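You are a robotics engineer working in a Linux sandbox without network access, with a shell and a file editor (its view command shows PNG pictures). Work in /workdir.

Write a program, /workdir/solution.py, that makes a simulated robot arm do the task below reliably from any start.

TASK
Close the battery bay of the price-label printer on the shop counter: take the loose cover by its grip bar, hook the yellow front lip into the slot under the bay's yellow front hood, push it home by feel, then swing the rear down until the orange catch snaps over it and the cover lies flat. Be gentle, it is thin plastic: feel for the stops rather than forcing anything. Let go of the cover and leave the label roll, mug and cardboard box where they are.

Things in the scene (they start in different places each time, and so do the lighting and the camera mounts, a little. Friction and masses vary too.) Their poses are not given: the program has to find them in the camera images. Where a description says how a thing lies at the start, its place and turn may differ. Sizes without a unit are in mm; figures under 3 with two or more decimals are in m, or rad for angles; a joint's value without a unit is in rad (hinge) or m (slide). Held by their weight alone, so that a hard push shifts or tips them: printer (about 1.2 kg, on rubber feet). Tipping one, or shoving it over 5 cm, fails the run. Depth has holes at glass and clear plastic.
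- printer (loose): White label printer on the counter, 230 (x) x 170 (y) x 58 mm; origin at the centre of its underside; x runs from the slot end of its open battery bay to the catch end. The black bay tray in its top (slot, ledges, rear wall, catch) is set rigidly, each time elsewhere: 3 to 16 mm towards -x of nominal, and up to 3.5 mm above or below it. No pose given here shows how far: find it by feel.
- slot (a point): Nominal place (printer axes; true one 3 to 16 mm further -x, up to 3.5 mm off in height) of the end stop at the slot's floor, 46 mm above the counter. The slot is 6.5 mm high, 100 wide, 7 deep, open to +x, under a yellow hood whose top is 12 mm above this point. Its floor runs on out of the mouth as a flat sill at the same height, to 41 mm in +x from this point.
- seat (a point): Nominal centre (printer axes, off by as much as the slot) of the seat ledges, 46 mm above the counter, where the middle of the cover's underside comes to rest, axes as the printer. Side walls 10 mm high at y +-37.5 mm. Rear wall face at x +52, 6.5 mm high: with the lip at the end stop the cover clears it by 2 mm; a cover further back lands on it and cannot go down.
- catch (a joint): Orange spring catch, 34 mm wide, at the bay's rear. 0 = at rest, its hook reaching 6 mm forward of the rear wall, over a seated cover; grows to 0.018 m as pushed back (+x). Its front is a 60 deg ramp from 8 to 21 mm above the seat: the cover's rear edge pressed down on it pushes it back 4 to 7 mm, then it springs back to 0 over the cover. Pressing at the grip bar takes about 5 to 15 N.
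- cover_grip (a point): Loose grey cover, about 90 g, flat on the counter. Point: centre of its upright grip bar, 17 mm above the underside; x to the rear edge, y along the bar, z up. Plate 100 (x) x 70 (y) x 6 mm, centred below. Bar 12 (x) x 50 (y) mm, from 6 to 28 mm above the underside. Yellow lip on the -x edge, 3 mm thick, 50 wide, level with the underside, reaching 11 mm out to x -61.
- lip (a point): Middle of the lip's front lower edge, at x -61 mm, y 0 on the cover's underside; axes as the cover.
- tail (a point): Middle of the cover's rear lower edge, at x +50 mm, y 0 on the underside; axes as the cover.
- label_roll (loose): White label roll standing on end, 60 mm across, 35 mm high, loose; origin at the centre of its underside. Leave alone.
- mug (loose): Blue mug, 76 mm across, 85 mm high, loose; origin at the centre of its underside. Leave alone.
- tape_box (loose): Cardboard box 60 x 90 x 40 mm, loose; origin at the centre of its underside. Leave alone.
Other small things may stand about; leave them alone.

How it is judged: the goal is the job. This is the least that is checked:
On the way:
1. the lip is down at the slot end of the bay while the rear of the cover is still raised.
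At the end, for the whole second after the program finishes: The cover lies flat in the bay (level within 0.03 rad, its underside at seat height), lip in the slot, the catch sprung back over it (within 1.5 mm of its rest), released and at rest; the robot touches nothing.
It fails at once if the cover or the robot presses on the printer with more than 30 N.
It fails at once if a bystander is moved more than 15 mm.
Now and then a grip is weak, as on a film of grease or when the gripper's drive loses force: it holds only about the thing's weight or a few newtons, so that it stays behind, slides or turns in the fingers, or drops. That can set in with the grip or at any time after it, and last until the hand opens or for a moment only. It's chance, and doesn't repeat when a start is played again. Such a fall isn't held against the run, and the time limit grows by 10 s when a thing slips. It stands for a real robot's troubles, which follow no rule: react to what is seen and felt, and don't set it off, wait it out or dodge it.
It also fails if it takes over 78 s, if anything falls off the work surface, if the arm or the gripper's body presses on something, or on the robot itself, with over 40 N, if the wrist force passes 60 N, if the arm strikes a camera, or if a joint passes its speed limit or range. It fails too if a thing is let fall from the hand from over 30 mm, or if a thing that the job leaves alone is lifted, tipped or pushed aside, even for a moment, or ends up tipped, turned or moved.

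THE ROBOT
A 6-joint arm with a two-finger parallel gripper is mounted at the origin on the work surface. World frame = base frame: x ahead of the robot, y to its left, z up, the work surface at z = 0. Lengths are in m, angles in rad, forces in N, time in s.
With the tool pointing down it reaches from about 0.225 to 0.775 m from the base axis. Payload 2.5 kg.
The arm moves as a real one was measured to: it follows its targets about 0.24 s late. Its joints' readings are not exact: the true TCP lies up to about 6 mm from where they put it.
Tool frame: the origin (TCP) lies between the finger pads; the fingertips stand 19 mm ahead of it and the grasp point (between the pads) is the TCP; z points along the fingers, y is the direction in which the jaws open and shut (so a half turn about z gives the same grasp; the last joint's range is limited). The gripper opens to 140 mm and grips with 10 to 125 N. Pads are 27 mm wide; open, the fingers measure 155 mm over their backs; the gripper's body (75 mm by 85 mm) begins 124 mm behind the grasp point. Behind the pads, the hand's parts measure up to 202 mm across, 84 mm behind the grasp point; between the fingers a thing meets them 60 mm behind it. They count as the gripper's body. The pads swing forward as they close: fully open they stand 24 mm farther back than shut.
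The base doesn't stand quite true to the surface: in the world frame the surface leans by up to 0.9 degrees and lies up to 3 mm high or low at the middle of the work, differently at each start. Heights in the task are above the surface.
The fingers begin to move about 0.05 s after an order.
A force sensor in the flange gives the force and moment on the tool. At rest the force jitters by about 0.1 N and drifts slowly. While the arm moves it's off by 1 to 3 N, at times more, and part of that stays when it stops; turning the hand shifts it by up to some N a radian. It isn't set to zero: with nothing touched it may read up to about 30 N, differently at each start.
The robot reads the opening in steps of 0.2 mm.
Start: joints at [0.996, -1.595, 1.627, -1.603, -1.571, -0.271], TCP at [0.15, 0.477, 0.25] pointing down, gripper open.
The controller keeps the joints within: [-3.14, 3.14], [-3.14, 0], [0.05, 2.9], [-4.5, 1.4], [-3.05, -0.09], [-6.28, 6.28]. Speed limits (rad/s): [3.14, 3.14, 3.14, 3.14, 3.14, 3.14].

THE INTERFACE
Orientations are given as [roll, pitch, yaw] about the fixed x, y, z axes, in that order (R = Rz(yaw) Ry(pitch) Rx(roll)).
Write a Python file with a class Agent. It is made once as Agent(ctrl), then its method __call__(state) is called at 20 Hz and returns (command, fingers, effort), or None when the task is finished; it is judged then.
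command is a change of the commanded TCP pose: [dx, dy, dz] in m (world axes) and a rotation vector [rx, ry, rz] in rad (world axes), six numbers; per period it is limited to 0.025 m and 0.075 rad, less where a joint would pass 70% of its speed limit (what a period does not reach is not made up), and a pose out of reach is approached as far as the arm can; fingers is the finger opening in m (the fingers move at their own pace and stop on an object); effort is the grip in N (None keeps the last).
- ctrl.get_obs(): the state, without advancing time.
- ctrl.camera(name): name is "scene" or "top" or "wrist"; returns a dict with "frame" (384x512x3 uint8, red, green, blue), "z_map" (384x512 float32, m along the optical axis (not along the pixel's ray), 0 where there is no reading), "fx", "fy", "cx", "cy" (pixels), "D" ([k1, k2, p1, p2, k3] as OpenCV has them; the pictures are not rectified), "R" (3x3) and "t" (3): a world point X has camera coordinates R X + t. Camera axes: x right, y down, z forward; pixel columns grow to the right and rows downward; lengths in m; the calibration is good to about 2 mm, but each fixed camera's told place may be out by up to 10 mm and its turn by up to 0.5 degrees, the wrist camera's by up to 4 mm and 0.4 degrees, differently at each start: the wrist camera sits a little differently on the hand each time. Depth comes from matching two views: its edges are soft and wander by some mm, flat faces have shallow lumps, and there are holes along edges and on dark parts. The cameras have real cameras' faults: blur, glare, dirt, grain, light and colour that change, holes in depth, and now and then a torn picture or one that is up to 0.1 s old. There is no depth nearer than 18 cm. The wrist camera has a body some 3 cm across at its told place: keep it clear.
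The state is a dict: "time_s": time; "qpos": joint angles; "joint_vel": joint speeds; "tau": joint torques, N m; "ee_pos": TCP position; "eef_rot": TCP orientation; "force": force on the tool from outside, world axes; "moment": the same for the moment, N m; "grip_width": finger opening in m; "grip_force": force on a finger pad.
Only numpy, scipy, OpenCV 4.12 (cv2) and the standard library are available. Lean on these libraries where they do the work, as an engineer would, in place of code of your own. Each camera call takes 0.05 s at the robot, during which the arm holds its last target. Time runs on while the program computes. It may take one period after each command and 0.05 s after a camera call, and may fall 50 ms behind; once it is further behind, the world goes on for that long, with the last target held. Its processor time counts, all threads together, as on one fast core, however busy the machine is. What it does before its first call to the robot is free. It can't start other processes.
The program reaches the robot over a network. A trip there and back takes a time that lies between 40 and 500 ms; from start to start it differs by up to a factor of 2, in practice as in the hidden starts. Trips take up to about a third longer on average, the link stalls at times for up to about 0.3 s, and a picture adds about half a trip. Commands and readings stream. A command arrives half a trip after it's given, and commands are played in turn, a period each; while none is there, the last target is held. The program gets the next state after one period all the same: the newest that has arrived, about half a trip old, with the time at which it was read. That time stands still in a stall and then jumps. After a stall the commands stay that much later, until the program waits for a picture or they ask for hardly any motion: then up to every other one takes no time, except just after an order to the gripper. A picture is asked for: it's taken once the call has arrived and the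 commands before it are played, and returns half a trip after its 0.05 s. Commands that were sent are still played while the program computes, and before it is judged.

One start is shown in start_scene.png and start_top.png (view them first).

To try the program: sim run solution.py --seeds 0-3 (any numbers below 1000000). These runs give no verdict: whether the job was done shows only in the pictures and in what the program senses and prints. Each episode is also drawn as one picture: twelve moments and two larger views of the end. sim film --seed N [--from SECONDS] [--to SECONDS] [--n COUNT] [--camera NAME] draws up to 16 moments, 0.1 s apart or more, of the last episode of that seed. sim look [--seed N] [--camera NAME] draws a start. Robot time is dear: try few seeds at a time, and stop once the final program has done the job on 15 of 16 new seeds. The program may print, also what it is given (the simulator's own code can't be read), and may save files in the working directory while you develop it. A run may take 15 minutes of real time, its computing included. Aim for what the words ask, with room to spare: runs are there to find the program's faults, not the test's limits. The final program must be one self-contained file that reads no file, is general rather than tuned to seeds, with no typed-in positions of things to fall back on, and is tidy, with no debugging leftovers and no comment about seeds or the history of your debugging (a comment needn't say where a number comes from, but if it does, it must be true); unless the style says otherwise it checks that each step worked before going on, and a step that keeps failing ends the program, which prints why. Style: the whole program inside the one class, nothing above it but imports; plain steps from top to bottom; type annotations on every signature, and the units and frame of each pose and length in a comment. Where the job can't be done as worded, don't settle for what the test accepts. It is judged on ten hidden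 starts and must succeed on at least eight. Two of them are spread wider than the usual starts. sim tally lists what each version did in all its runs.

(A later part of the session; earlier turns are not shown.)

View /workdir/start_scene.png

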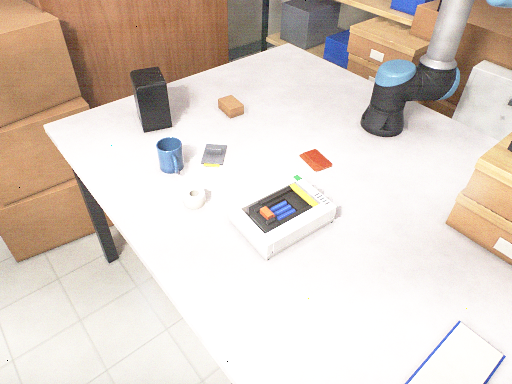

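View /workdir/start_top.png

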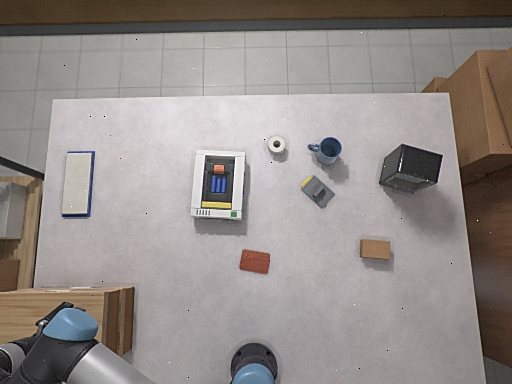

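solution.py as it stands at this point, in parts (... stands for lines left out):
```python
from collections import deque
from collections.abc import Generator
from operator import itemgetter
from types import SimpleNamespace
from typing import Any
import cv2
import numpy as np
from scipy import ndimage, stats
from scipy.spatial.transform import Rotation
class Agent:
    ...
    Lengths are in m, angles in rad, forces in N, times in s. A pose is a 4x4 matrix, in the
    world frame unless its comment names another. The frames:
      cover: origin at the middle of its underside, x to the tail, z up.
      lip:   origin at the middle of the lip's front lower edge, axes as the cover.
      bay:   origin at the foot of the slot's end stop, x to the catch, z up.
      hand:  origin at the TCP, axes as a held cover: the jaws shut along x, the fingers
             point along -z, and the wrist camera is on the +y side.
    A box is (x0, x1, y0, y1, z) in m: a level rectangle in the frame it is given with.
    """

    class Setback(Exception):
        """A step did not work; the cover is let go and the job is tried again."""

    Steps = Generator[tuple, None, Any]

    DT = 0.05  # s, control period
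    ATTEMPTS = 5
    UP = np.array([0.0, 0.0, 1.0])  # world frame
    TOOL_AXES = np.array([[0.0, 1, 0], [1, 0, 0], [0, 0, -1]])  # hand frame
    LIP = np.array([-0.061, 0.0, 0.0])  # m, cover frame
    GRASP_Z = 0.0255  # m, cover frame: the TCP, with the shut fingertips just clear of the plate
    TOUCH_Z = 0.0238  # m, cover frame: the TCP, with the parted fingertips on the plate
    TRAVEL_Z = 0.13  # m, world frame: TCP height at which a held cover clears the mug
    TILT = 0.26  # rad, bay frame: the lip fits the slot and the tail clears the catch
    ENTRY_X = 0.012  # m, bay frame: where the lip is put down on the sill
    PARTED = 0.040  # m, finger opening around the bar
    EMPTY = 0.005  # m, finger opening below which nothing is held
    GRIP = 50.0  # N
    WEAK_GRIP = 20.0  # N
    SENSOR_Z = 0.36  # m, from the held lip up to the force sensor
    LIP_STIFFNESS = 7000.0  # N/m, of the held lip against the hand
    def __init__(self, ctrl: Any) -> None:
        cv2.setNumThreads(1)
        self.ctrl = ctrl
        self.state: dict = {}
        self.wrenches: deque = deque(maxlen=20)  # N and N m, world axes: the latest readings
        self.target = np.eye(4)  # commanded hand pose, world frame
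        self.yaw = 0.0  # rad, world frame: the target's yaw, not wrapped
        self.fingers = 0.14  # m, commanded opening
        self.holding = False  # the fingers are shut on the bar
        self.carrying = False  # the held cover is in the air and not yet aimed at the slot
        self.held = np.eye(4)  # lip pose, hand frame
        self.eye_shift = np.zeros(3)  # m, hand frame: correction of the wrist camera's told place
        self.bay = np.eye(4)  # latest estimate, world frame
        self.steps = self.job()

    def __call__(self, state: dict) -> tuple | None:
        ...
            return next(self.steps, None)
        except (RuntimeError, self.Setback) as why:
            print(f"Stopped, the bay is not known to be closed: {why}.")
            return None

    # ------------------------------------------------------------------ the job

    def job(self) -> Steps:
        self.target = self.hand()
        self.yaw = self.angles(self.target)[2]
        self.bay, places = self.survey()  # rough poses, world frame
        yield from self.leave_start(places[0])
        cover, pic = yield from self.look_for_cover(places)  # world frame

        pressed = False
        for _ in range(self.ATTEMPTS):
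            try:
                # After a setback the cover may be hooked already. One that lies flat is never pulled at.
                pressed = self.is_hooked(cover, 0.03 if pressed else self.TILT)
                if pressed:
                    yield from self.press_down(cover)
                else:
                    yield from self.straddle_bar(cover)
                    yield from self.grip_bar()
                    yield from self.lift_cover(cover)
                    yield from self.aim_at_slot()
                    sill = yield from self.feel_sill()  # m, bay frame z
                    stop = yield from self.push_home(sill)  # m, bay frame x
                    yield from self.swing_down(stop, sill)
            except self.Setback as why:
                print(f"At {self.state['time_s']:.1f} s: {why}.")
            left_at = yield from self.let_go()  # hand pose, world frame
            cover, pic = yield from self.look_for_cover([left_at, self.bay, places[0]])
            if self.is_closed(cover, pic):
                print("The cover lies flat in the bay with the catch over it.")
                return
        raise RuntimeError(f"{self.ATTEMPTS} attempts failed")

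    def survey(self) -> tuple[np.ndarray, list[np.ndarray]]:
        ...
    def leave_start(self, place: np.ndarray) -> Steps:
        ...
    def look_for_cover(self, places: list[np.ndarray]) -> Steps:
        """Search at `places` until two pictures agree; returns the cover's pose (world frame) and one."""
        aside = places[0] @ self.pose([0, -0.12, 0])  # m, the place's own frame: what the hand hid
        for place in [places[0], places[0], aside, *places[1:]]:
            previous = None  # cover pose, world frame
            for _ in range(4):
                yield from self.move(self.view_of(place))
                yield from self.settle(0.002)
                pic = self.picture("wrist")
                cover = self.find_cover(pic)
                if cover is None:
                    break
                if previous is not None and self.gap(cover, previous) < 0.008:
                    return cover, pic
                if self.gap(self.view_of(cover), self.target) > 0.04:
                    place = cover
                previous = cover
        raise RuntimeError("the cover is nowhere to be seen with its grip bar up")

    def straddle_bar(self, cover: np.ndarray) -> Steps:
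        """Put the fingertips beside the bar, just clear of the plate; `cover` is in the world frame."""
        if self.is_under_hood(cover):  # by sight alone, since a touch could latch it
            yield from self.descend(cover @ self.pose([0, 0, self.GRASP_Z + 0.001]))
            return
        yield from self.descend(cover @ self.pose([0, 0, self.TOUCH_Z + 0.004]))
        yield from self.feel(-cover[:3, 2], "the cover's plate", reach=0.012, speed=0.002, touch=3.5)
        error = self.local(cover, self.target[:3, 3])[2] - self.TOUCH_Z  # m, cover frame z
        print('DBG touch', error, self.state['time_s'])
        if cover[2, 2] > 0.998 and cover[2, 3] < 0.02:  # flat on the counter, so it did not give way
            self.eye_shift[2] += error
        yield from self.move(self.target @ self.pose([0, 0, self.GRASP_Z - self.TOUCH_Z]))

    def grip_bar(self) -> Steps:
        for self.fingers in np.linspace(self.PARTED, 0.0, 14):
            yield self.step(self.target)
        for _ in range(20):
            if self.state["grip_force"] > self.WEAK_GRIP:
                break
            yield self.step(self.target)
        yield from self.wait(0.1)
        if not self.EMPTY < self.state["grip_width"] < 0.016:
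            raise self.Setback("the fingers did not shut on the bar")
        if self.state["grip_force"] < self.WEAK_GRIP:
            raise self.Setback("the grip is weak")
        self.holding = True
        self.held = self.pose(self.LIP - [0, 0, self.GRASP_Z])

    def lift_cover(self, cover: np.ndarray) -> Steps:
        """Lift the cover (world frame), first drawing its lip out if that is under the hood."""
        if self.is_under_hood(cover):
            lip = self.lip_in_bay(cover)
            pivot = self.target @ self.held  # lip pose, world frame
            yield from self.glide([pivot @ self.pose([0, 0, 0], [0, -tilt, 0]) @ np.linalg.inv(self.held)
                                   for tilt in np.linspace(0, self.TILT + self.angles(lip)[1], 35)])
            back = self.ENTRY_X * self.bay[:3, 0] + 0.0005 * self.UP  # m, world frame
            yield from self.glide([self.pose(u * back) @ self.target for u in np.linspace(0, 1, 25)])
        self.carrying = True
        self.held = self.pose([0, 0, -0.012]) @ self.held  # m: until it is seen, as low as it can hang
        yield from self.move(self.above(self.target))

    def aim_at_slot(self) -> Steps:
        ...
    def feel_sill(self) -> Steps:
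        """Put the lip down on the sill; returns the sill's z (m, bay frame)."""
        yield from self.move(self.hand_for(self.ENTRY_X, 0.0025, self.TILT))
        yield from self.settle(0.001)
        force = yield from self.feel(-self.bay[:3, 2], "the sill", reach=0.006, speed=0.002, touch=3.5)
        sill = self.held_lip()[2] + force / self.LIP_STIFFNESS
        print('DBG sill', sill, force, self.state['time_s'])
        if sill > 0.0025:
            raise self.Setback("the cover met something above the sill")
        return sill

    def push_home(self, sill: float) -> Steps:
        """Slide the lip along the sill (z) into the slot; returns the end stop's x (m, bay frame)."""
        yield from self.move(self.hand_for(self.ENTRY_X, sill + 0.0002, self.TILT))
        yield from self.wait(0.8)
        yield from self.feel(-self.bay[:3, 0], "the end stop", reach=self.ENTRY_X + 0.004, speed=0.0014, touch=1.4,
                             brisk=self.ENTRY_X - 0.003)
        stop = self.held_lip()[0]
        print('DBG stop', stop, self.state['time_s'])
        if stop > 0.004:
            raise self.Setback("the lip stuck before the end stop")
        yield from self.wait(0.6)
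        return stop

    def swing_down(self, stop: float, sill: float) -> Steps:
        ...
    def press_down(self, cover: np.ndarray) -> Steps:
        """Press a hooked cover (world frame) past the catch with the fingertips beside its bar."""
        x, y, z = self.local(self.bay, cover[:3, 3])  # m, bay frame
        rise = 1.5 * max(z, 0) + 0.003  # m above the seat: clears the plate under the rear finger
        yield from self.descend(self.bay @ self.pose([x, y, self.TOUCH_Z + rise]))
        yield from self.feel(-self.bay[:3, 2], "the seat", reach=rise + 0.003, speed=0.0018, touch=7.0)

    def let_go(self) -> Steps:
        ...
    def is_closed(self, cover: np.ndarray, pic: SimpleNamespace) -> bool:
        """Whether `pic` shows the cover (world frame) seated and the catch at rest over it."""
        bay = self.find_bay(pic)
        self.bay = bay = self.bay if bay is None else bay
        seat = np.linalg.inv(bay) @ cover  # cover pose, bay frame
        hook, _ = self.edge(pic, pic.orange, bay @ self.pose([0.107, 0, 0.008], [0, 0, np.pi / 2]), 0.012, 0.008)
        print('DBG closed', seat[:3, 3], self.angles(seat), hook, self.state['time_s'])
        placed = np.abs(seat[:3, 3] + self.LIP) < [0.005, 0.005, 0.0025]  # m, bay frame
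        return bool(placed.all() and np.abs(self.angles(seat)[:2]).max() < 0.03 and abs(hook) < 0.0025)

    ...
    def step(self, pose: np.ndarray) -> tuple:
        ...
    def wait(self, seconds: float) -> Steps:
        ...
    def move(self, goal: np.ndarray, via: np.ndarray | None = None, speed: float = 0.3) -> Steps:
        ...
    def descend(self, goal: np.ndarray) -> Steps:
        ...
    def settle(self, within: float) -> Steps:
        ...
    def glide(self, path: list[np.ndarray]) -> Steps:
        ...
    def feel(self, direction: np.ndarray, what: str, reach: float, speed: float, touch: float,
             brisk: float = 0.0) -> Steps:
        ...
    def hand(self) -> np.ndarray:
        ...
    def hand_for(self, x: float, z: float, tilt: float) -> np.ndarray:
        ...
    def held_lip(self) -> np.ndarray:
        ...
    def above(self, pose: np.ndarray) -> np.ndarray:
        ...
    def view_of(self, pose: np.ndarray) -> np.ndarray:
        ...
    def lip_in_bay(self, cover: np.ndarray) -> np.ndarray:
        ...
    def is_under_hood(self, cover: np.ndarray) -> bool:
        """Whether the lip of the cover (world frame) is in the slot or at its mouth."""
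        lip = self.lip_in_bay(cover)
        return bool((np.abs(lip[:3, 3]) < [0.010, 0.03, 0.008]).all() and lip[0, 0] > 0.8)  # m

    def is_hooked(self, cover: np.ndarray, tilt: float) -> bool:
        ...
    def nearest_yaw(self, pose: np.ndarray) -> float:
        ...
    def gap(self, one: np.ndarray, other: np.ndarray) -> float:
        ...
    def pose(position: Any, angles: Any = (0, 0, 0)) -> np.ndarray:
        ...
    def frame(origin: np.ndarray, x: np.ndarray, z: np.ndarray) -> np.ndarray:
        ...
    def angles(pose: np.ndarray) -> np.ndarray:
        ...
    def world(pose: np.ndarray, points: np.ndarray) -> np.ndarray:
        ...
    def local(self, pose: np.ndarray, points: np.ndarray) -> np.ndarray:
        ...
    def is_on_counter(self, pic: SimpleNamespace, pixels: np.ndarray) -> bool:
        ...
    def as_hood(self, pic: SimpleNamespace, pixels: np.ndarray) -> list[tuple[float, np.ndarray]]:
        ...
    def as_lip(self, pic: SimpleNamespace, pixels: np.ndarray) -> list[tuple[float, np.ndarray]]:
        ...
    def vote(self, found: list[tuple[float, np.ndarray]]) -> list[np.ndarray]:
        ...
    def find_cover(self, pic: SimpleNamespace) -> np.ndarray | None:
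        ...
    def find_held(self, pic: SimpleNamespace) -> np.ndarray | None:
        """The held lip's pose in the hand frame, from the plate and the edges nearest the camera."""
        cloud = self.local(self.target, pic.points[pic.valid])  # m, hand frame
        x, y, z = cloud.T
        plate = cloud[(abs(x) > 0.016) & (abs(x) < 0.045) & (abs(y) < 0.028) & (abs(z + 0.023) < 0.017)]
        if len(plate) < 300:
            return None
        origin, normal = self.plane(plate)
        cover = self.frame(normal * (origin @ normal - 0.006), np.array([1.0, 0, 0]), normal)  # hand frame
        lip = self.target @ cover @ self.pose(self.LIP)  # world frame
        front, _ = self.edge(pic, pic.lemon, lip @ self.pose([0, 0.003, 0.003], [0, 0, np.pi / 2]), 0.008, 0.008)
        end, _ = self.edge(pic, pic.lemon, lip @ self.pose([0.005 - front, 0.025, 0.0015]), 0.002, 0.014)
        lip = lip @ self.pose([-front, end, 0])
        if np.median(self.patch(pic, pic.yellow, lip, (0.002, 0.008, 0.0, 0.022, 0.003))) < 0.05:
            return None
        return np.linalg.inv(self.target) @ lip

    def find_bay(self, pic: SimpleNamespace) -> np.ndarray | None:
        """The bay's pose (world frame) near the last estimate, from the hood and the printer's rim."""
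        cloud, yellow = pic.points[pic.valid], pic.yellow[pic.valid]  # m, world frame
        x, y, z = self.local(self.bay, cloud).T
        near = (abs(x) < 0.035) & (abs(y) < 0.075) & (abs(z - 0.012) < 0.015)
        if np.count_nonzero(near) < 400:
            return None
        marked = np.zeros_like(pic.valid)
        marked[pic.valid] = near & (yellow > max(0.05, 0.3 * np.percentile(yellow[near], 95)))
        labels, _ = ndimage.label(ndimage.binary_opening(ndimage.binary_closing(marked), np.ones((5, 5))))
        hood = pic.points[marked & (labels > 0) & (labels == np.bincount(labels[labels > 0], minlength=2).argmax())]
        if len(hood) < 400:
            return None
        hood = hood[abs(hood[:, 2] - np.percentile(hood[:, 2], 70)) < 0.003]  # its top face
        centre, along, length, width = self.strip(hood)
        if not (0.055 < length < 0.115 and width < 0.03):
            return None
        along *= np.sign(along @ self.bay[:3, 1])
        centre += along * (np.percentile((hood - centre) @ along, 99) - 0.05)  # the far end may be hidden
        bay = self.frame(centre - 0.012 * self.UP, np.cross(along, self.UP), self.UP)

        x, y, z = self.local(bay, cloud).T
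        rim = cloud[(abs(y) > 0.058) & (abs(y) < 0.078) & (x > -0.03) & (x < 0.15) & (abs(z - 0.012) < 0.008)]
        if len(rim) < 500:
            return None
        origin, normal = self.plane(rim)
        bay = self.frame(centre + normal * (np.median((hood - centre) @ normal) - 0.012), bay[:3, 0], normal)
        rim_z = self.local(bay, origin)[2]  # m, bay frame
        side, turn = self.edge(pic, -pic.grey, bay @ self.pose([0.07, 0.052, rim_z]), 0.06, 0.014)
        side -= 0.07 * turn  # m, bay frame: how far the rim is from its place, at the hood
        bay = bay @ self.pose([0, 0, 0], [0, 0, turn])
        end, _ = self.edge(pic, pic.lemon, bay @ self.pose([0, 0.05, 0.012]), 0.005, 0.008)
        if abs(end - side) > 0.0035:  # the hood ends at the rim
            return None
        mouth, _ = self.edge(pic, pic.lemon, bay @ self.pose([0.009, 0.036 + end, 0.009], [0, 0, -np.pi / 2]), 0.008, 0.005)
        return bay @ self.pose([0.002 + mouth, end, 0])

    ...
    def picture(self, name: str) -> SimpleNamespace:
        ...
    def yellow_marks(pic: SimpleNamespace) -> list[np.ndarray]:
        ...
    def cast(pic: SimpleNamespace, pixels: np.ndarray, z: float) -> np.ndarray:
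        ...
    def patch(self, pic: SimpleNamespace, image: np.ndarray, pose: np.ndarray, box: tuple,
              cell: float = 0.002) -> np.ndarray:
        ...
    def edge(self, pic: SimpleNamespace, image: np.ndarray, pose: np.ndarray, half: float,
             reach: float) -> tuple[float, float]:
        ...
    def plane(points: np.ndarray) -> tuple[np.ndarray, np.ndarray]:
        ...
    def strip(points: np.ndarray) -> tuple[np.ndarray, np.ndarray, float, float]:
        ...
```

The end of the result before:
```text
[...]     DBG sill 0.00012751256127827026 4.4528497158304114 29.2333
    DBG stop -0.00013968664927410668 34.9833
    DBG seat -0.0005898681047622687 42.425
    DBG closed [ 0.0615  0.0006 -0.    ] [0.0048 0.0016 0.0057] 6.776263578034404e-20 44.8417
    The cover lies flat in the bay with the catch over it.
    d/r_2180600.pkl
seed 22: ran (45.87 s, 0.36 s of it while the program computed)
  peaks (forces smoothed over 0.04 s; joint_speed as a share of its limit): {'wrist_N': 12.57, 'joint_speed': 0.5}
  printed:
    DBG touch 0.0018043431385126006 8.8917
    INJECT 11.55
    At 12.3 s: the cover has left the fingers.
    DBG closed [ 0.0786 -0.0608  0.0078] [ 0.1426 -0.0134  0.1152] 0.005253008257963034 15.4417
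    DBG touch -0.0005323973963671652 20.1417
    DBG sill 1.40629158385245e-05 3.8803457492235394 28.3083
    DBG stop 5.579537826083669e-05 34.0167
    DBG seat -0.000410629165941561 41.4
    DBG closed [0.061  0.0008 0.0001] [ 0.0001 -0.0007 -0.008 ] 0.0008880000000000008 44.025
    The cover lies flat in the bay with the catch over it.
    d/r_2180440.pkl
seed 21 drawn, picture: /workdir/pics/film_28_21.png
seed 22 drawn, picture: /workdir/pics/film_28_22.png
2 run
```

```bash
cd /workdir; ls -t d | head -4; sim film --seed 20 --from 56 --to 68 --n 12 --camera wrist; sim film --seed 20 --from 19 --to 32 --n 12 --camera wrist
```

```text
r_2180600.pkl
r_2180440.pkl
r_2177274.pkl
r_2176208.pkl
picture: /workdir/pics/part_0_20.png
picture: /workdir/pics/part_1_20.png
```

View /workdir/pics/part_0_20.png

View /workdir/pics/part_1_20.png

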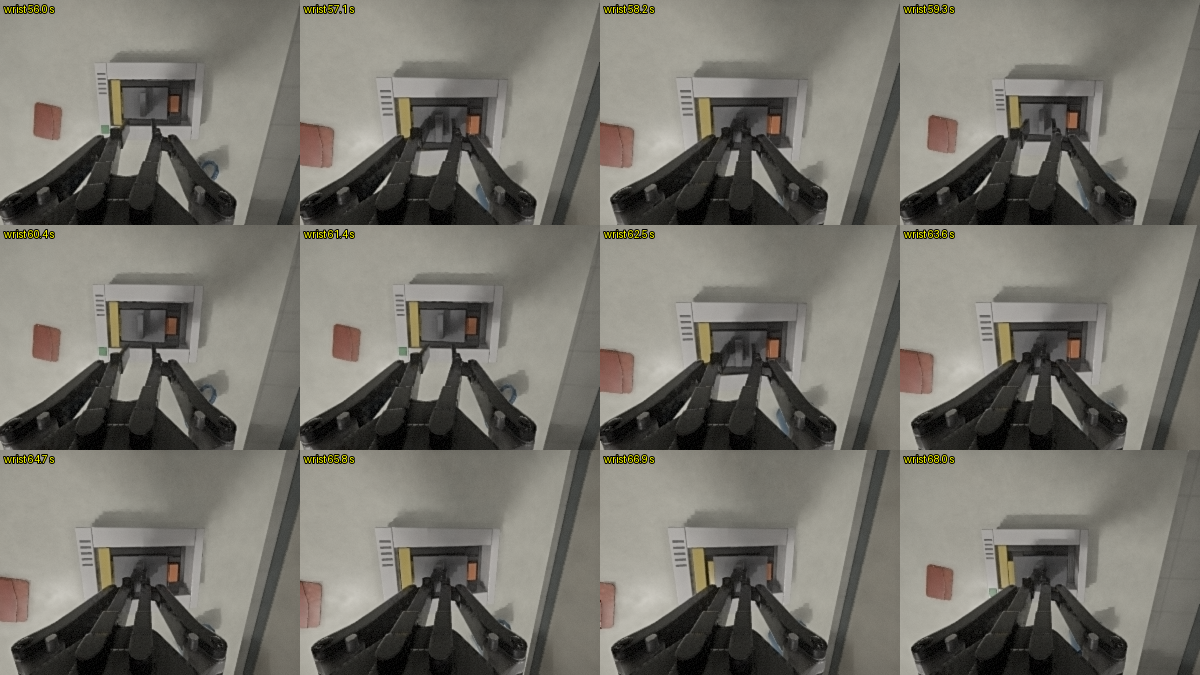

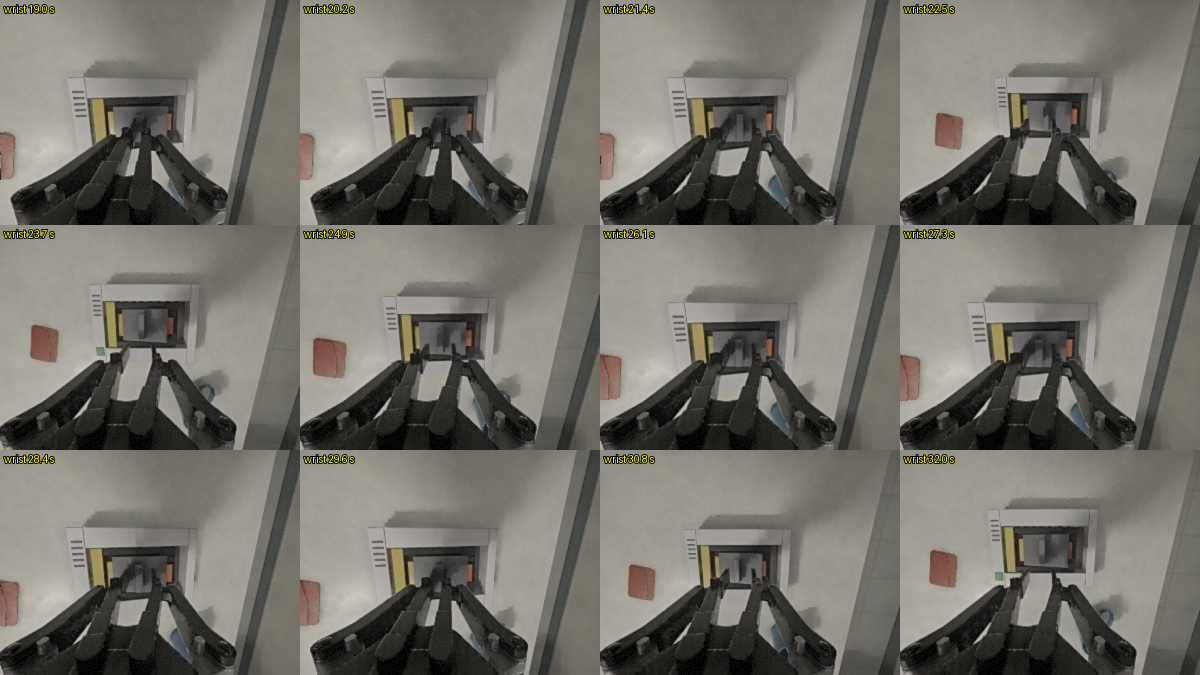

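```bash
cd /workdir; python3 - <<'E'
import re
s=open('solution.py').read()
def R(a,b):
    global s
    assert s.count(a)==1,a
    s=s.replace(a,b)
def B(a,z,b):
    global s
    s=s[:s.index(a)]+b+s[s.index(z):]
B("    def straddle_bar(","    def grip_bar(",'''    def straddle_bar(self, cover: np.ndarray) -> Steps:
        """Put the fingertips beside the bar, just clear of the plate; `cover` is in the world frame.

        The first time the plate is felt for, which shows how far the camera is out in height.
        """
        if self.eye_checked:
            yield from self.descend(cover @ self.pose([0, 0, self.GRASP_Z + 0.0007]))  # m, cover frame
            return
        yield from self.descend(cover @ self.pose([0, 0, self.TOUCH_Z + 0.004]))  # m, cover frame
        yield from self.feel(-cover[:3, 2], "the cover's plate", reach=0.013, speed=0.002, touch=3.5)
        self.eye_shift[2] = self.local(cover, self.target[:3, 3])[2] - self.TOUCH_Z
        self.eye_checked = True
        yield from self.move(self.target @ self.pose([0, 0, self.GRASP_Z - self.TOUCH_Z]))

''')
R("""        self.bay = np.eye(4)""","""        self.eye_checked = False  # its height has been checked by touch
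        self.bay = np.eye(4)""")
R("""        for self.fingers in np.linspace(self.PARTED, 0.0, 14):
""","""        \"\"\"Shut the fingers slowly, and check that they hold the bar firmly.\"\"\"
        for opening in np.linspace(self.PARTED, 0.0, 14):  # m
            self.fingers = opening
""")
R("ATTEMPTS = 5","ATTEMPTS = 6")
R("self.ENTRY_X, 0.0025, self.TILT","self.ENTRY_X, 0.002, self.TILT")
R("if sill > 0.0025:","if sill > 0.002:")
R("brisk=self.ENTRY_X - 0.003","brisk=self.ENTRY_X - 0.002")
R("rise = 1.5 * max(z, 0) + 0.003","rise = 1.5 * max(z, 0) + 0.002")
R("speed=0.0018, touch=7.0","speed=0.002, touch=7.0")
R("""            lip = self.lip_in_bay(cover)
            pivot""","""            lip = self.lip_in_bay(cover)  # bay frame
            pivot""")
R("""        hook, _ = self.edge(pic, pic.orange, bay @ self.pose([0.107, 0, 0.008], [0, 0, np.pi / 2]), 0.012, 0.008)
""","""        at_rest = bay @ self.pose([0.107, 0, 0.008], [0, 0, np.pi / 2])  # the catch's tip, world frame
        hook, _ = self.edge(pic, pic.orange, at_rest, 0.012, 0.008)  # m, bay frame -x
""")
R("abs(hook) < 0.0025)","abs(hook) < 0.002)")
R("""        bay = self.find_bay(pic)
        self.bay = bay = self.bay if bay is None else bay
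""","""        bay = self.find_bay(pic)  # world frame
        if bay is None:
            bay = self.bay
        self.bay = bay
""")
R('''returns the cover's pose (world frame) and one."""''','''returns the cover's pose and the last picture.

        The places and the pose are in the world frame.
        """''')
R('''    A box is (x0, x1, y0, y1, z) in m: a level rectangle in the frame it is given with.
''','''    In `a @ self.pose([x, y, z])` the offset is in m in a's own frame.
    A box is (x0, x1, y0, y1, z) in m: a level rectangle in the frame it is given with.
''')
R("""self.pose([0, 0.003, 0.003], [0, 0, np.pi / 2]), 0.008, 0.008)
""","""self.pose([0, 0.003, 0.003], [0, 0, np.pi / 2]), 0.008, 0.008)
""")
R("""        front, _ = self.edge""","""        # How far (m, lip frame) the lip's front edge and near end are from where they should be.
        front, _ = self.edge""")
R("""        side, turn = self.edge(""","""        # The rim's long inner edge gives the turn; the hood's near end and mouth give y and x (m, bay frame).
        side, turn = self.edge(""")
R("""        mouth, _ = self.edge(pic, pic.lemon, bay @ self.pose([0.009, 0.036 + end, 0.009], [0, 0, -np.pi / 2]), 0.008, 0.005)
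""","""        facing = bay @ self.pose([0.009, 0.036 + end, 0.009], [0, 0, -np.pi / 2])  # the mouth, world frame
        mouth, _ = self.edge(pic, pic.lemon, facing, 0.008, 0.005)
""")
R("""    def job(self) -> Steps:
""","""    def job(self) -> Steps:
        \"\"\"Find the things, then fit the cover, trying again until the bay is seen to be closed.\"\"\"
""")
s=re.sub(r" *print\('DBG.*\n","",s)
open('solution.py','w').write(s)
E
awk 'length>120' solution.py; sed -n 1,260p solution.py; sim run solution.py --seeds 200-205
```

```text
from collections import deque
from collections.abc import Generator
from operator import itemgetter
from types import SimpleNamespace
from typing import Any

import cv2
import numpy as np
from scipy import ndimage, stats
from scipy.spatial.transform import Rotation


class Agent:
    """Closes the printer's battery bay. The steps are in job(); each yields one command a period.

    Lengths are in m, angles in rad, forces in N, times in s. A pose is a 4x4 matrix, in the
    world frame unless its comment names another. The frames:
      cover: origin at the middle of its underside, x to the tail, z up.
      lip:   origin at the middle of the lip's front lower edge, axes as the cover.
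      bay:   origin at the foot of the slot's end stop, x to the catch, z up.
      hand:  origin at the TCP, axes as a held cover: the jaws shut along x, the fingers
             point along -z, and the wrist camera is on the +y side.
    In `a @ self.pose([x, y, z])` the offset is in m in a's own frame.
    A box is (x0, x1, y0, y1, z) in m: a level rectangle in the frame it is given with.
    """

    class Setback(Exception):
        """A step did not work; the cover is let go and the job is tried again."""

    Steps = Generator[tuple, None, Any]

    DT = 0.05  # s, control period
    ATTEMPTS = 6
    UP = np.array([0.0, 0.0, 1.0])  # world frame
    TOOL_AXES = np.array([[0.0, 1, 0], [1, 0, 0], [0, 0, -1]])  # hand frame
    LIP = np.array([-0.061, 0.0, 0.0])  # m, cover frame
    GRASP_Z = 0.0255  # m, cover frame: the TCP, with the shut fingertips just clear of the plate
    TOUCH_Z = 0.0238  # m, cover frame: the TCP, with the parted fingertips on the plate
    TRAVEL_Z = 0.13  # m, world frame: TCP height at which a held cover clears the mug
    TILT = 0.26  # rad, bay frame: the lip fits the slot and the tail clears the catch
    ENTRY_X = 0.012  # m, bay frame: where the lip is put down on the sill
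    PARTED = 0.040  # m, finger opening around the bar
    EMPTY = 0.005  # m, finger opening below which nothing is held
    GRIP = 50.0  # N
    WEAK_GRIP = 20.0  # N
    SENSOR_Z = 0.36  # m, from the held lip up to the force sensor
    LIP_STIFFNESS = 7000.0  # N/m, of the held lip against the hand

    def __init__(self, ctrl: Any) -> None:
        cv2.setNumThreads(1)
        self.ctrl = ctrl
        self.state: dict = {}
        self.wrenches: deque = deque(maxlen=20)  # N and N m, world axes: the latest readings
        self.target = np.eye(4)  # commanded hand pose, world frame
        self.yaw = 0.0  # rad, world frame: the target's yaw, not wrapped
        self.fingers = 0.14  # m, commanded opening
        self.holding = False  # the fingers are shut on the bar
        self.carrying = False  # the held cover is in the air and not yet aimed at the slot
        self.held = np.eye(4)  # lip pose, hand frame
        self.eye_shift = np.zeros(3)  # m, hand frame: correction of the wrist camera's told place
        self.eye_checked = False  # its height has been checked by touch
        self.bay = np.eye(4)  # latest estimate, world frame
        self.steps = self.job()

    def __call__(self, state: dict) -> tuple | None:
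        if not self.state or state["time_s"] > self.state["time_s"]:
            self.wrenches.append(np.r_[state["force"], state["moment"]])
        self.state = state
        try:
            return next(self.steps, None)
        except (RuntimeError, self.Setback) as why:
            print(f"Stopped, the bay is not known to be closed: {why}.")
            return None

    # ------------------------------------------------------------------ the job

    def job(self) -> Steps:
        """Find the things, then fit the cover, trying again until the bay is seen to be closed."""
        self.target = self.hand()
        self.yaw = self.angles(self.target)[2]
        self.bay, places = self.survey()  # rough poses, world frame
        yield from self.leave_start(places[0])
        cover, pic = yield from self.look_for_cover(places)  # world frame

        pressed = False
        for _ in range(self.ATTEMPTS):
            try:
                # After a setback the cover may be hooked already. One that lies flat is never pulled at.
                pressed = self.is_hooked(cover, 0.03 if pressed else self.TILT)
                if pressed:
                    yield from self.press_down(cover)
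                else:
                    yield from self.straddle_bar(cover)
                    yield from self.grip_bar()
                    yield from self.lift_cover(cover)
                    yield from self.aim_at_slot()
                    sill = yield from self.feel_sill()  # m, bay frame z
                    stop = yield from self.push_home(sill)  # m, bay frame x
                    yield from self.swing_down(stop, sill)
            except self.Setback as why:
                print(f"At {self.state['time_s']:.1f} s: {why}.")
            left_at = yield from self.let_go()  # hand pose, world frame
            cover, pic = yield from self.look_for_cover([left_at, self.bay, places[0]])
            if self.is_closed(cover, pic):
                print("The cover lies flat in the bay with the catch over it.")
                return
        raise RuntimeError(f"{self.ATTEMPTS} attempts failed")

    def survey(self) -> tuple[np.ndarray, list[np.ndarray]]:
        """The bay's rough pose and the cover's likely poses, best first (world frame)."""
        bays, covers = [], []
        for _ in range(3):
            for name in ("top", "scene"):
                pic = self.picture(name)
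                for pixels in self.yellow_marks(pic):
                    if self.is_on_counter(pic, pixels):
                        bays += self.as_hood(pic, pixels)
                        covers += self.as_lip(pic, pixels)
            if bays and covers:
                return self.vote(bays)[0], self.vote(covers)[:3]
        raise RuntimeError(f"the fixed cameras do not show the {'cover' if bays else 'printer'}")

    def leave_start(self, place: np.ndarray) -> Steps:
        """Arc over whatever stands near the start, to look at `place` (world frame)."""
        start, view = self.target, self.view_of(place)  # hand poses, world frame
        apex = np.r_[(start + view)[:2, 3] / 2, start[2, 3] + 0.17]  # m, world frame
        for command in self.move(view, apex, speed=0.35):
            if self.gap(self.hand(), start) > 0.2:  # the fingers grow longer as they shut
                self.fingers = self.PARTED
            yield command
        self.fingers = self.PARTED

    def look_for_cover(self, places: list[np.ndarray]) -> Steps:
        """Search at `places` until two pictures agree; returns the cover's pose and the last picture.

        The places and the pose are in the world frame.
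        """
        aside = places[0] @ self.pose([0, -0.12, 0])  # m, the place's own frame: what the hand hid
        for place in [places[0], places[0], aside, *places[1:]]:
            previous = None  # cover pose, world frame
            for _ in range(4):
                yield from self.move(self.view_of(place))
                yield from self.settle(0.002)
                pic = self.picture("wrist")
                cover = self.find_cover(pic)
                if cover is None:
                    break
                if previous is not None and self.gap(cover, previous) < 0.008:
                    return cover, pic
                if self.gap(self.view_of(cover), self.target) > 0.04:
                    place = cover
                previous = cover
        raise RuntimeError("the cover is nowhere to be seen with its grip bar up")

    def straddle_bar(self, cover: np.ndarray) -> Steps:
        """Put the fingertips beside the bar, just clear of the plate; `cover` is in the world frame.

        The first time the plate is felt for, which shows how far the camera is out in height.
        """
        if self.eye_checked:
            yield from self.descend(cover @ self.pose([0, 0, self.GRASP_Z + 0.0007]))  # m, cover frame
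            return
        yield from self.descend(cover @ self.pose([0, 0, self.TOUCH_Z + 0.004]))  # m, cover frame
        yield from self.feel(-cover[:3, 2], "the cover's plate", reach=0.013, speed=0.002, touch=3.5)
        self.eye_shift[2] = self.local(cover, self.target[:3, 3])[2] - self.TOUCH_Z
        self.eye_checked = True
        yield from self.move(self.target @ self.pose([0, 0, self.GRASP_Z - self.TOUCH_Z]))

    def grip_bar(self) -> Steps:
        """Shut the fingers slowly, and check that they hold the bar firmly."""
        for opening in np.linspace(self.PARTED, 0.0, 14):  # m
            self.fingers = opening
            yield self.step(self.target)
        for _ in range(20):
            if self.state["grip_force"] > self.WEAK_GRIP:
                break
            yield self.step(self.target)
        yield from self.wait(0.1)
        if not self.EMPTY < self.state["grip_width"] < 0.016:
            raise self.Setback("the fingers did not shut on the bar")
        if self.state["grip_force"] < self.WEAK_GRIP:
            raise self.Setback("the grip is weak")
        self.holding = True
        self.held = self.pose(self.LIP - [0, 0, self.GRASP_Z])

    def lift_cover(self, cover: np.ndarray) -> Steps:
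        """Lift the cover (world frame), first drawing its lip out if that is under the hood."""
        if self.is_under_hood(cover):
            lip = self.lip_in_bay(cover)  # bay frame
            pivot = self.target @ self.held  # lip pose, world frame
            yield from self.glide([pivot @ self.pose([0, 0, 0], [0, -tilt, 0]) @ np.linalg.inv(self.held)
                                   for tilt in np.linspace(0, self.TILT + self.angles(lip)[1], 35)])
            back = self.ENTRY_X * self.bay[:3, 0] + 0.0005 * self.UP  # m, world frame
            yield from self.glide([self.pose(u * back) @ self.target for u in np.linspace(0, 1, 25)])
        self.carrying = True
        self.held = self.pose([0, 0, -0.012]) @ self.held  # m: until it is seen, as low as it can hang
        yield from self.move(self.above(self.target))

    def aim_at_slot(self) -> Steps:
        """Bring the tilted lip over the sill, measuring lip and hood in the same picture."""
        yield from self.move(self.above(self.bay @ self.pose([0.1, 0, 0])))  # m, bay frame: hood in view
        yield from self.settle(0.002)
        ready = None  # hand pose over the sill, world frame
        for _ in range(6):
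            pic = self.picture("wrist")
            held, bay = self.find_held(pic), self.find_bay(pic)
            if held is None or bay is None:  # perhaps dirt on the lens: look from a little aside
                yield from self.move(self.pose(0.008 * (self.UP - self.bay[:3, 1])) @ self.target)
                yield from self.settle(0.001)
                continue
            # The pads fix the lip's x in the hand, so what is seen otherwise is the camera's error.
            error = np.array([self.LIP[0] - held[0, 3], 0, 0])  # m, hand frame
            self.eye_shift += error
            self.held = self.pose(error) @ held
            self.bay = self.pose(self.target[:3, :3] @ error) @ bay
            previous, ready = ready, self.hand_for(self.ENTRY_X + 0.004, 0.016, self.TILT)
            if previous is not None and self.gap(ready, previous) < 0.0025:  # two looks agree
                break
            yield from self.move(ready)
            yield from self.settle(0.001)
        else:
            raise self.Setback("the lip and the hood were not seen steadily")

        if abs(self.held[2, 3] + self.GRASP_Z) > 0.004 or np.abs(self.angles(self.held)).max() > 0.06:
            raise self.Setback("the cover has slipped in the fingers")
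        if self.state["grip_force"] < self.WEAK_GRIP:
            raise self.Setback("the grip is weak")
        self.carrying = False

    def feel_sill(self) -> Steps:
        """Put the lip down on the sill; returns the sill's z (m, bay frame)."""
        yield from self.move(self.hand_for(self.ENTRY_X, 0.002, self.TILT))
        yield from self.settle(0.001)
        force = yield from self.feel(-self.bay[:3, 2], "the sill", reach=0.006, speed=0.002, touch=3.5)
        sill = self.held_lip()[2] + force / self.LIP_STIFFNESS
        if sill > 0.002:
            raise self.Setback("the cover met something above the sill")
        return sill

    def push_home(self, sill: float) -> Steps:
        """Slide the lip along the sill (z) into the slot; returns the end stop's x (m, bay frame)."""
        yield from self.move(self.hand_for(self.ENTRY_X, sill + 0.0002, self.TILT))
        yield from self.wait(0.8)
        yield from self.feel(-self.bay[:3, 0], "the end stop", reach=self.ENTRY_X + 0.004, speed=0.0014, touch=1.4,
                             brisk=self.ENTRY_X - 0.002)
        stop = self.held_lip()[0]
        if stop > 0.004:
            raise self.Setback("the lip stuck before the end stop")
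        yield from self.wait(0.6)
        return stop

    def swing_down(self, stop: float, sill: float) -> Steps:
        """Turn the cover flat about its lip, kept lightly on x = `stop`, z = `sill` (m, bay frame)."""
        yield from self.glide([self.hand_for(stop - 0.0002 * u, sill - 0.0002, self.TILT * (1 - u))
                               for u in np.linspace(0, 1, 110)])
        yield from self.settle(0.001)
        yield from self.feel(-self.bay[:3, 2], "the seat", reach=0.004, speed=0.001, touch=3.5)

    def press_down(self, cover: np.ndarray) -> Steps:
        """Press a hooked cover (world frame) past the catch with the fingertips beside its bar."""
seed 200: ran (34.8 s, 0.06 s of it while the program computed)
  peaks (forces smoothed over 0.04 s; joint_speed as a share of its limit): {'wrist_N': 10.65, 'joint_speed': 0.38}
  printed:
    The cover lies flat in the bay with the catch over it.
seed 201: ran (37.95 s)
  peaks (forces smoothed over 0.04 s; joint_speed as a share of its limit): {'wrist_N': 11.2, 'joint_speed': 0.36}
  printed:
    The cover lies flat in the bay with the catch over it.
seed 202: ran (39.86 s, 0.08 s of it while the program computed)
  peaks (forces smoothed over 0.04 s; joint_speed as a share of its limit): {'wrist_N': 10.43, 'joint_speed': 0.4}
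  printed:
    At 10.3 s: the cover has left the fingers.
    The cover lies flat in the bay with the catch over it.
seed 203: ran (36.37 s, 0.11 s of it while the program computed)
  peaks (forces smoothed over 0.04 s; joint_speed as a share of its limit): {'wrist_N': 10.04, 'joint_speed': 0.53}
  printed:
    The cover lies flat in the bay with the catch over it.
seed 204: ran (35.11 s, 0.24 s of it while the program computed)
  peaks (forces smoothed over 0.04 s; joint_speed as a share of its limit): {'wrist_N': 14.01, 'joint_speed': 0.44}
  printed:
    The cover lies flat in the bay with the catch over it.
seed 205: ran (48.97 s)
  peaks (forces smoothed over 0.04 s; joint_speed as a share of its limit): {'wrist_N': 8.99, 'joint_speed': 0.36}
  printed:
    At 13.0 s: the cover has left the fingers.
    At 18.3 s: the cover has left the fingers.
    The cover lies flat in the bay with the catch over it.
seed 200 drawn, picture: /workdir/pics/film_34_200.png
seed 201 drawn, picture: /workdir/pics/film_34_201.png
seed 202 drawn, picture: /workdir/pics/film_34_202.png
seed 203 drawn, picture: /workdir/pics/film_34_203.png
seed 204 drawn, picture: /workdir/pics/film_34_204.png
seed 205 drawn, picture: /workdir/pics/film_34_205.png
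6 run
```

```bash
cd /workdir; sim run solution.py --seeds 206-210 | grep -v -e drawn -e printed:;  sim run solution.py --seeds 211-215 | grep -v -e drawn -e printed:; cat > ends.py <<'E'
import cv2,glob,sys,os,numpy as np
ims=[]
for s in range(int(sys.argv[1]),int(sys.argv[2])+1):
    im=cv2.imread(max(glob.glob(f'pics/film_*_{s}.png'),key=os.path.getmtime))[675:]
    c=im[105:285,150:430].astype('f4'); c=np.clip(c/np.median(c)*130,0,255).astype('u1'); c=cv2.resize(c,None,fx=1.5,fy=1.5,interpolation=cv2.INTER_CUBIC); cv2.putText(c,str(s),(4,16),0,.6,(0,0,255),2); ims.append(c)
while len(ims)%4: ims.append(ims[0]*0)
cv2.imwrite('m.png',np.vstack([np.hstack(ims[i:i+4]) for i in range(0,len(ims),4)]))
E
python3 ends.py 200 215
```

View /workdir/m.png

```text
seed 206: ran (34.3 s, 0.3 s of it while the program computed)
  peaks (forces smoothed over 0.04 s; joint_speed as a share of its limit): {'wrist_N': 11.03, 'joint_speed': 0.49}
    The cover lies flat in the bay with the catch over it.
seed 207: ran (34.35 s, 0.27 s of it while the program computed)
  peaks (forces smoothed over 0.04 s; joint_speed as a share of its limit): {'wrist_N': 9.55, 'joint_speed': 0.65}
    The cover lies flat in the bay with the catch over it.
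seed 208: ran (36.35 s, 0.06 s of it while the program computed)
  peaks (forces smoothed over 0.04 s; joint_speed as a share of its limit): {'wrist_N': 9.08, 'joint_speed': 0.57}
    The cover lies flat in the bay with the catch over it.
seed 209: ran (41.39 s, 0.21 s of it while the program computed)
  peaks (forces smoothed over 0.04 s; joint_speed as a share of its limit): {'wrist_N': 13.49, 'joint_speed': 0.57}
    The cover lies flat in the bay with the catch over it.
seed 210: ran (41.33 s)
  peaks (forces smoothed over 0.04 s; joint_speed as a share of its limit): {'wrist_N': 10.27, 'joint_speed': 0.37}
    At 11.3 s: the cover has left the fingers.
    The cover lies flat in the bay with the catch over it.
5 run
seed 211: ran (37.52 s, 0.22 s of it while the program computed)
  peaks (forces smoothed over 0.04 s; joint_speed as a share of its limit): {'wrist_N': 13.81, 'joint_speed': 0.58}
    The cover lies flat in the bay with the catch over it.
seed 212: ran (37.73 s, 0.18 s of it while the program computed)
  peaks (forces smoothed over 0.04 s; joint_speed as a share of its limit): {'wrist_N': 13.96, 'joint_speed': 0.62}
    The cover lies flat in the bay with the catch over it.
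seed 213: ran (39.15 s, 0.18 s of it while the program computed)
  peaks (forces smoothed over 0.04 s; joint_speed as a share of its limit): {'wrist_N': 10.9, 'joint_speed': 0.35}
    The cover lies flat in the bay with the catch over it.
seed 214: ran (35.22 s, 0.23 s of it while the program computed)
  peaks (forces smoothed over 0.04 s; joint_speed as a share of its limit): {'wrist_N': 8.15, 'joint_speed': 0.58}
    The cover lies flat in the bay with the catch over it.
seed 215: ran (35.58 s)
  peaks (forces smoothed over 0.04 s; joint_speed as a share of its limit): {'wrist_N': 11.27, 'joint_speed': 0.37}
    The cover lies flat in the bay with the catch over it.
5 run
```

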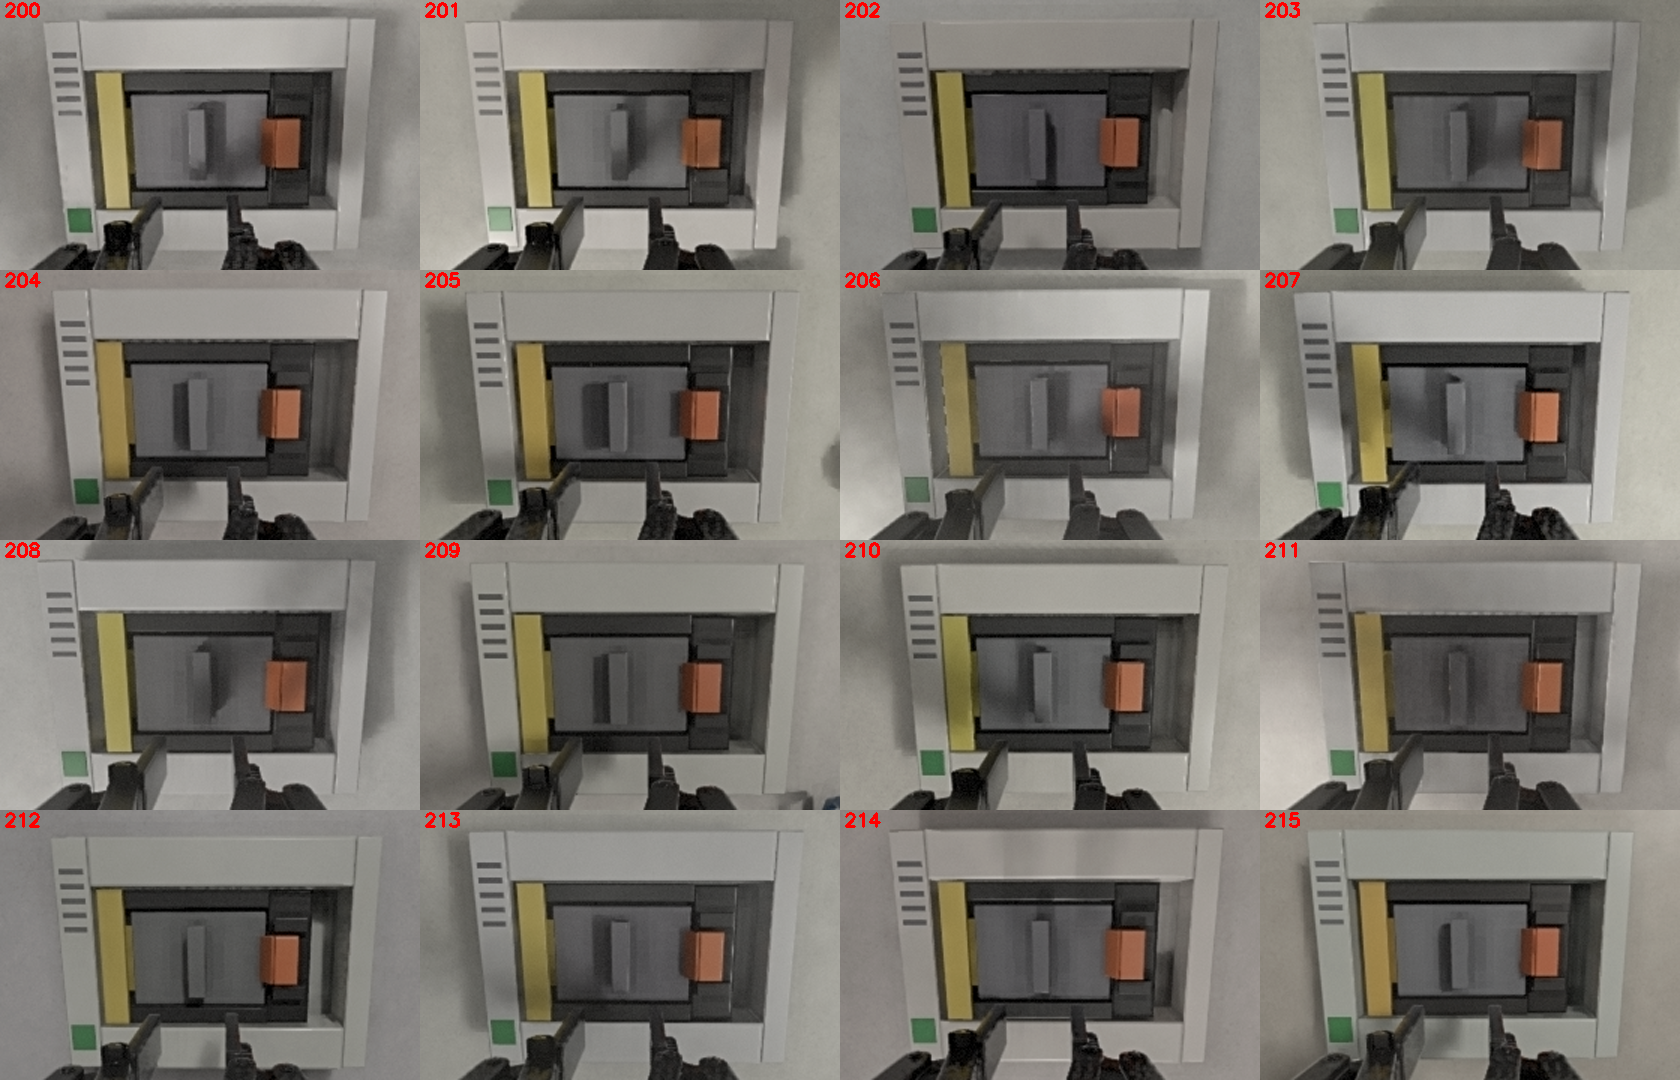

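```bash
cd /workdir; sim tally; grep -n -i -E 'dbg|seed|open\(|lambda' solution.py; python3 - <<'E'
import cv2,glob,os,numpy as np
r=[]
for s in range(200,216):
    im=cv2.imread(max(glob.glob(f'pics/film_*_{s}.png'),key=os.path.getmtime))
    p=np.hstack([im[40:170,40:240],im[490:620,940:1140]]); cv2.putText(p,str(s),(4,125),0,.5,(0,0,255),1); r.append(p)
cv2.imwrite('m.png',np.vstack([np.hstack(r[i:i+4]) for i in range(0,16,4)]))
E
```

View /workdir/m.png

View /workdir/pics/film_34_205.png

```text
versions 1-5: 16 runs
version 6, dev.py: 1 runs, on seeds 11; peak wrist force 11 N, highest fall 79 mm, largest shift of a thing to be left alone 0 mm
version 7, dev.py: 1 runs, on seeds 12; peak wrist force 28 N, highest fall 2 mm, largest shift of a thing to be left alone 0 mm
version 8, dev.py: 1 runs, on seeds 13; peak wrist force 11 N, highest fall 61 mm, largest shift of a thing to be left alone 0 mm
version 9, dev.py: 1 runs, on seeds 14; peak wrist force 10 N, highest fall 2 mm, largest shift of a thing to be left alone 0 mm
version 10, dev.py: 1 runs, on seeds 15; peak wrist force 12 N, highest fall 80 mm, largest shift of a thing to be left alone 0 mm
version 11, dev.py: 1 runs, on seeds 16; peak wrist force 11 N, highest fall 5 mm, largest shift of a thing to be left alone 0 mm
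version 12, dev.py: 1 runs, on seeds 17; peak wrist force 16 N, highest fall 2 mm, largest shift of a thing to be left alone 0 mm
version 13, dev.py: 1 runs, on seeds 18; peak wrist force 13 N, highest fall 2 mm, largest shift of a thing to be left alone 0 mm
version 14, dev.py: 1 runs, on seeds 19; peak wrist force 10 N, highest fall 28 mm, largest shift of a thing to be left alone 0 mm
version 15, dev.py: 1 runs, on seeds 20; peak wrist force 15 N, highest fall 2 mm, largest shift of a thing to be left alone 0 mm
version 16, dev.py: 2 runs, on seeds 21-22; peak wrist force 13 N, highest fall 30 mm, largest shift of a thing to be left alone 0 mm
version 17, solution.py as it stands: 16 runs, on seeds 200-215; peak wrist force 14 N, highest fall 0 mm, largest shift of a thing to be left alone 0 mm
```

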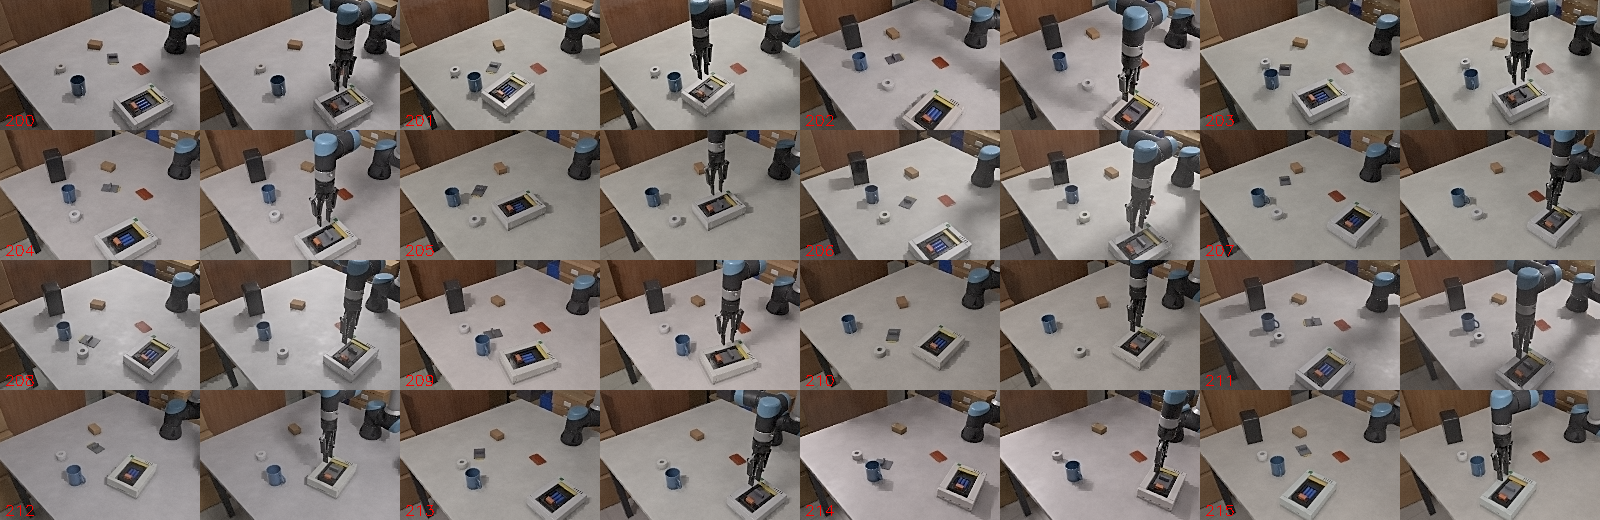

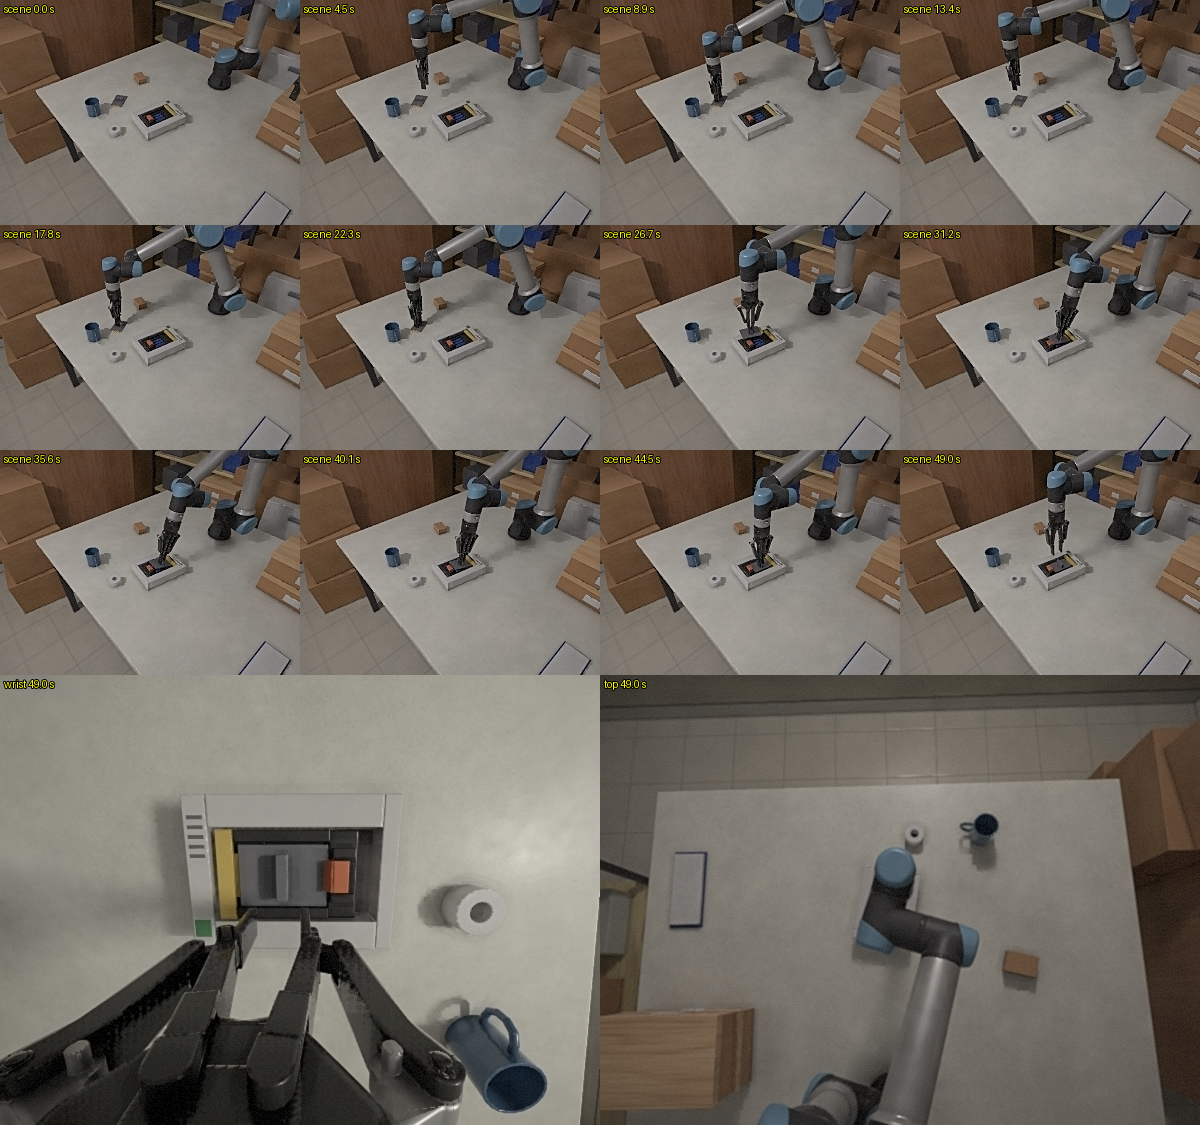

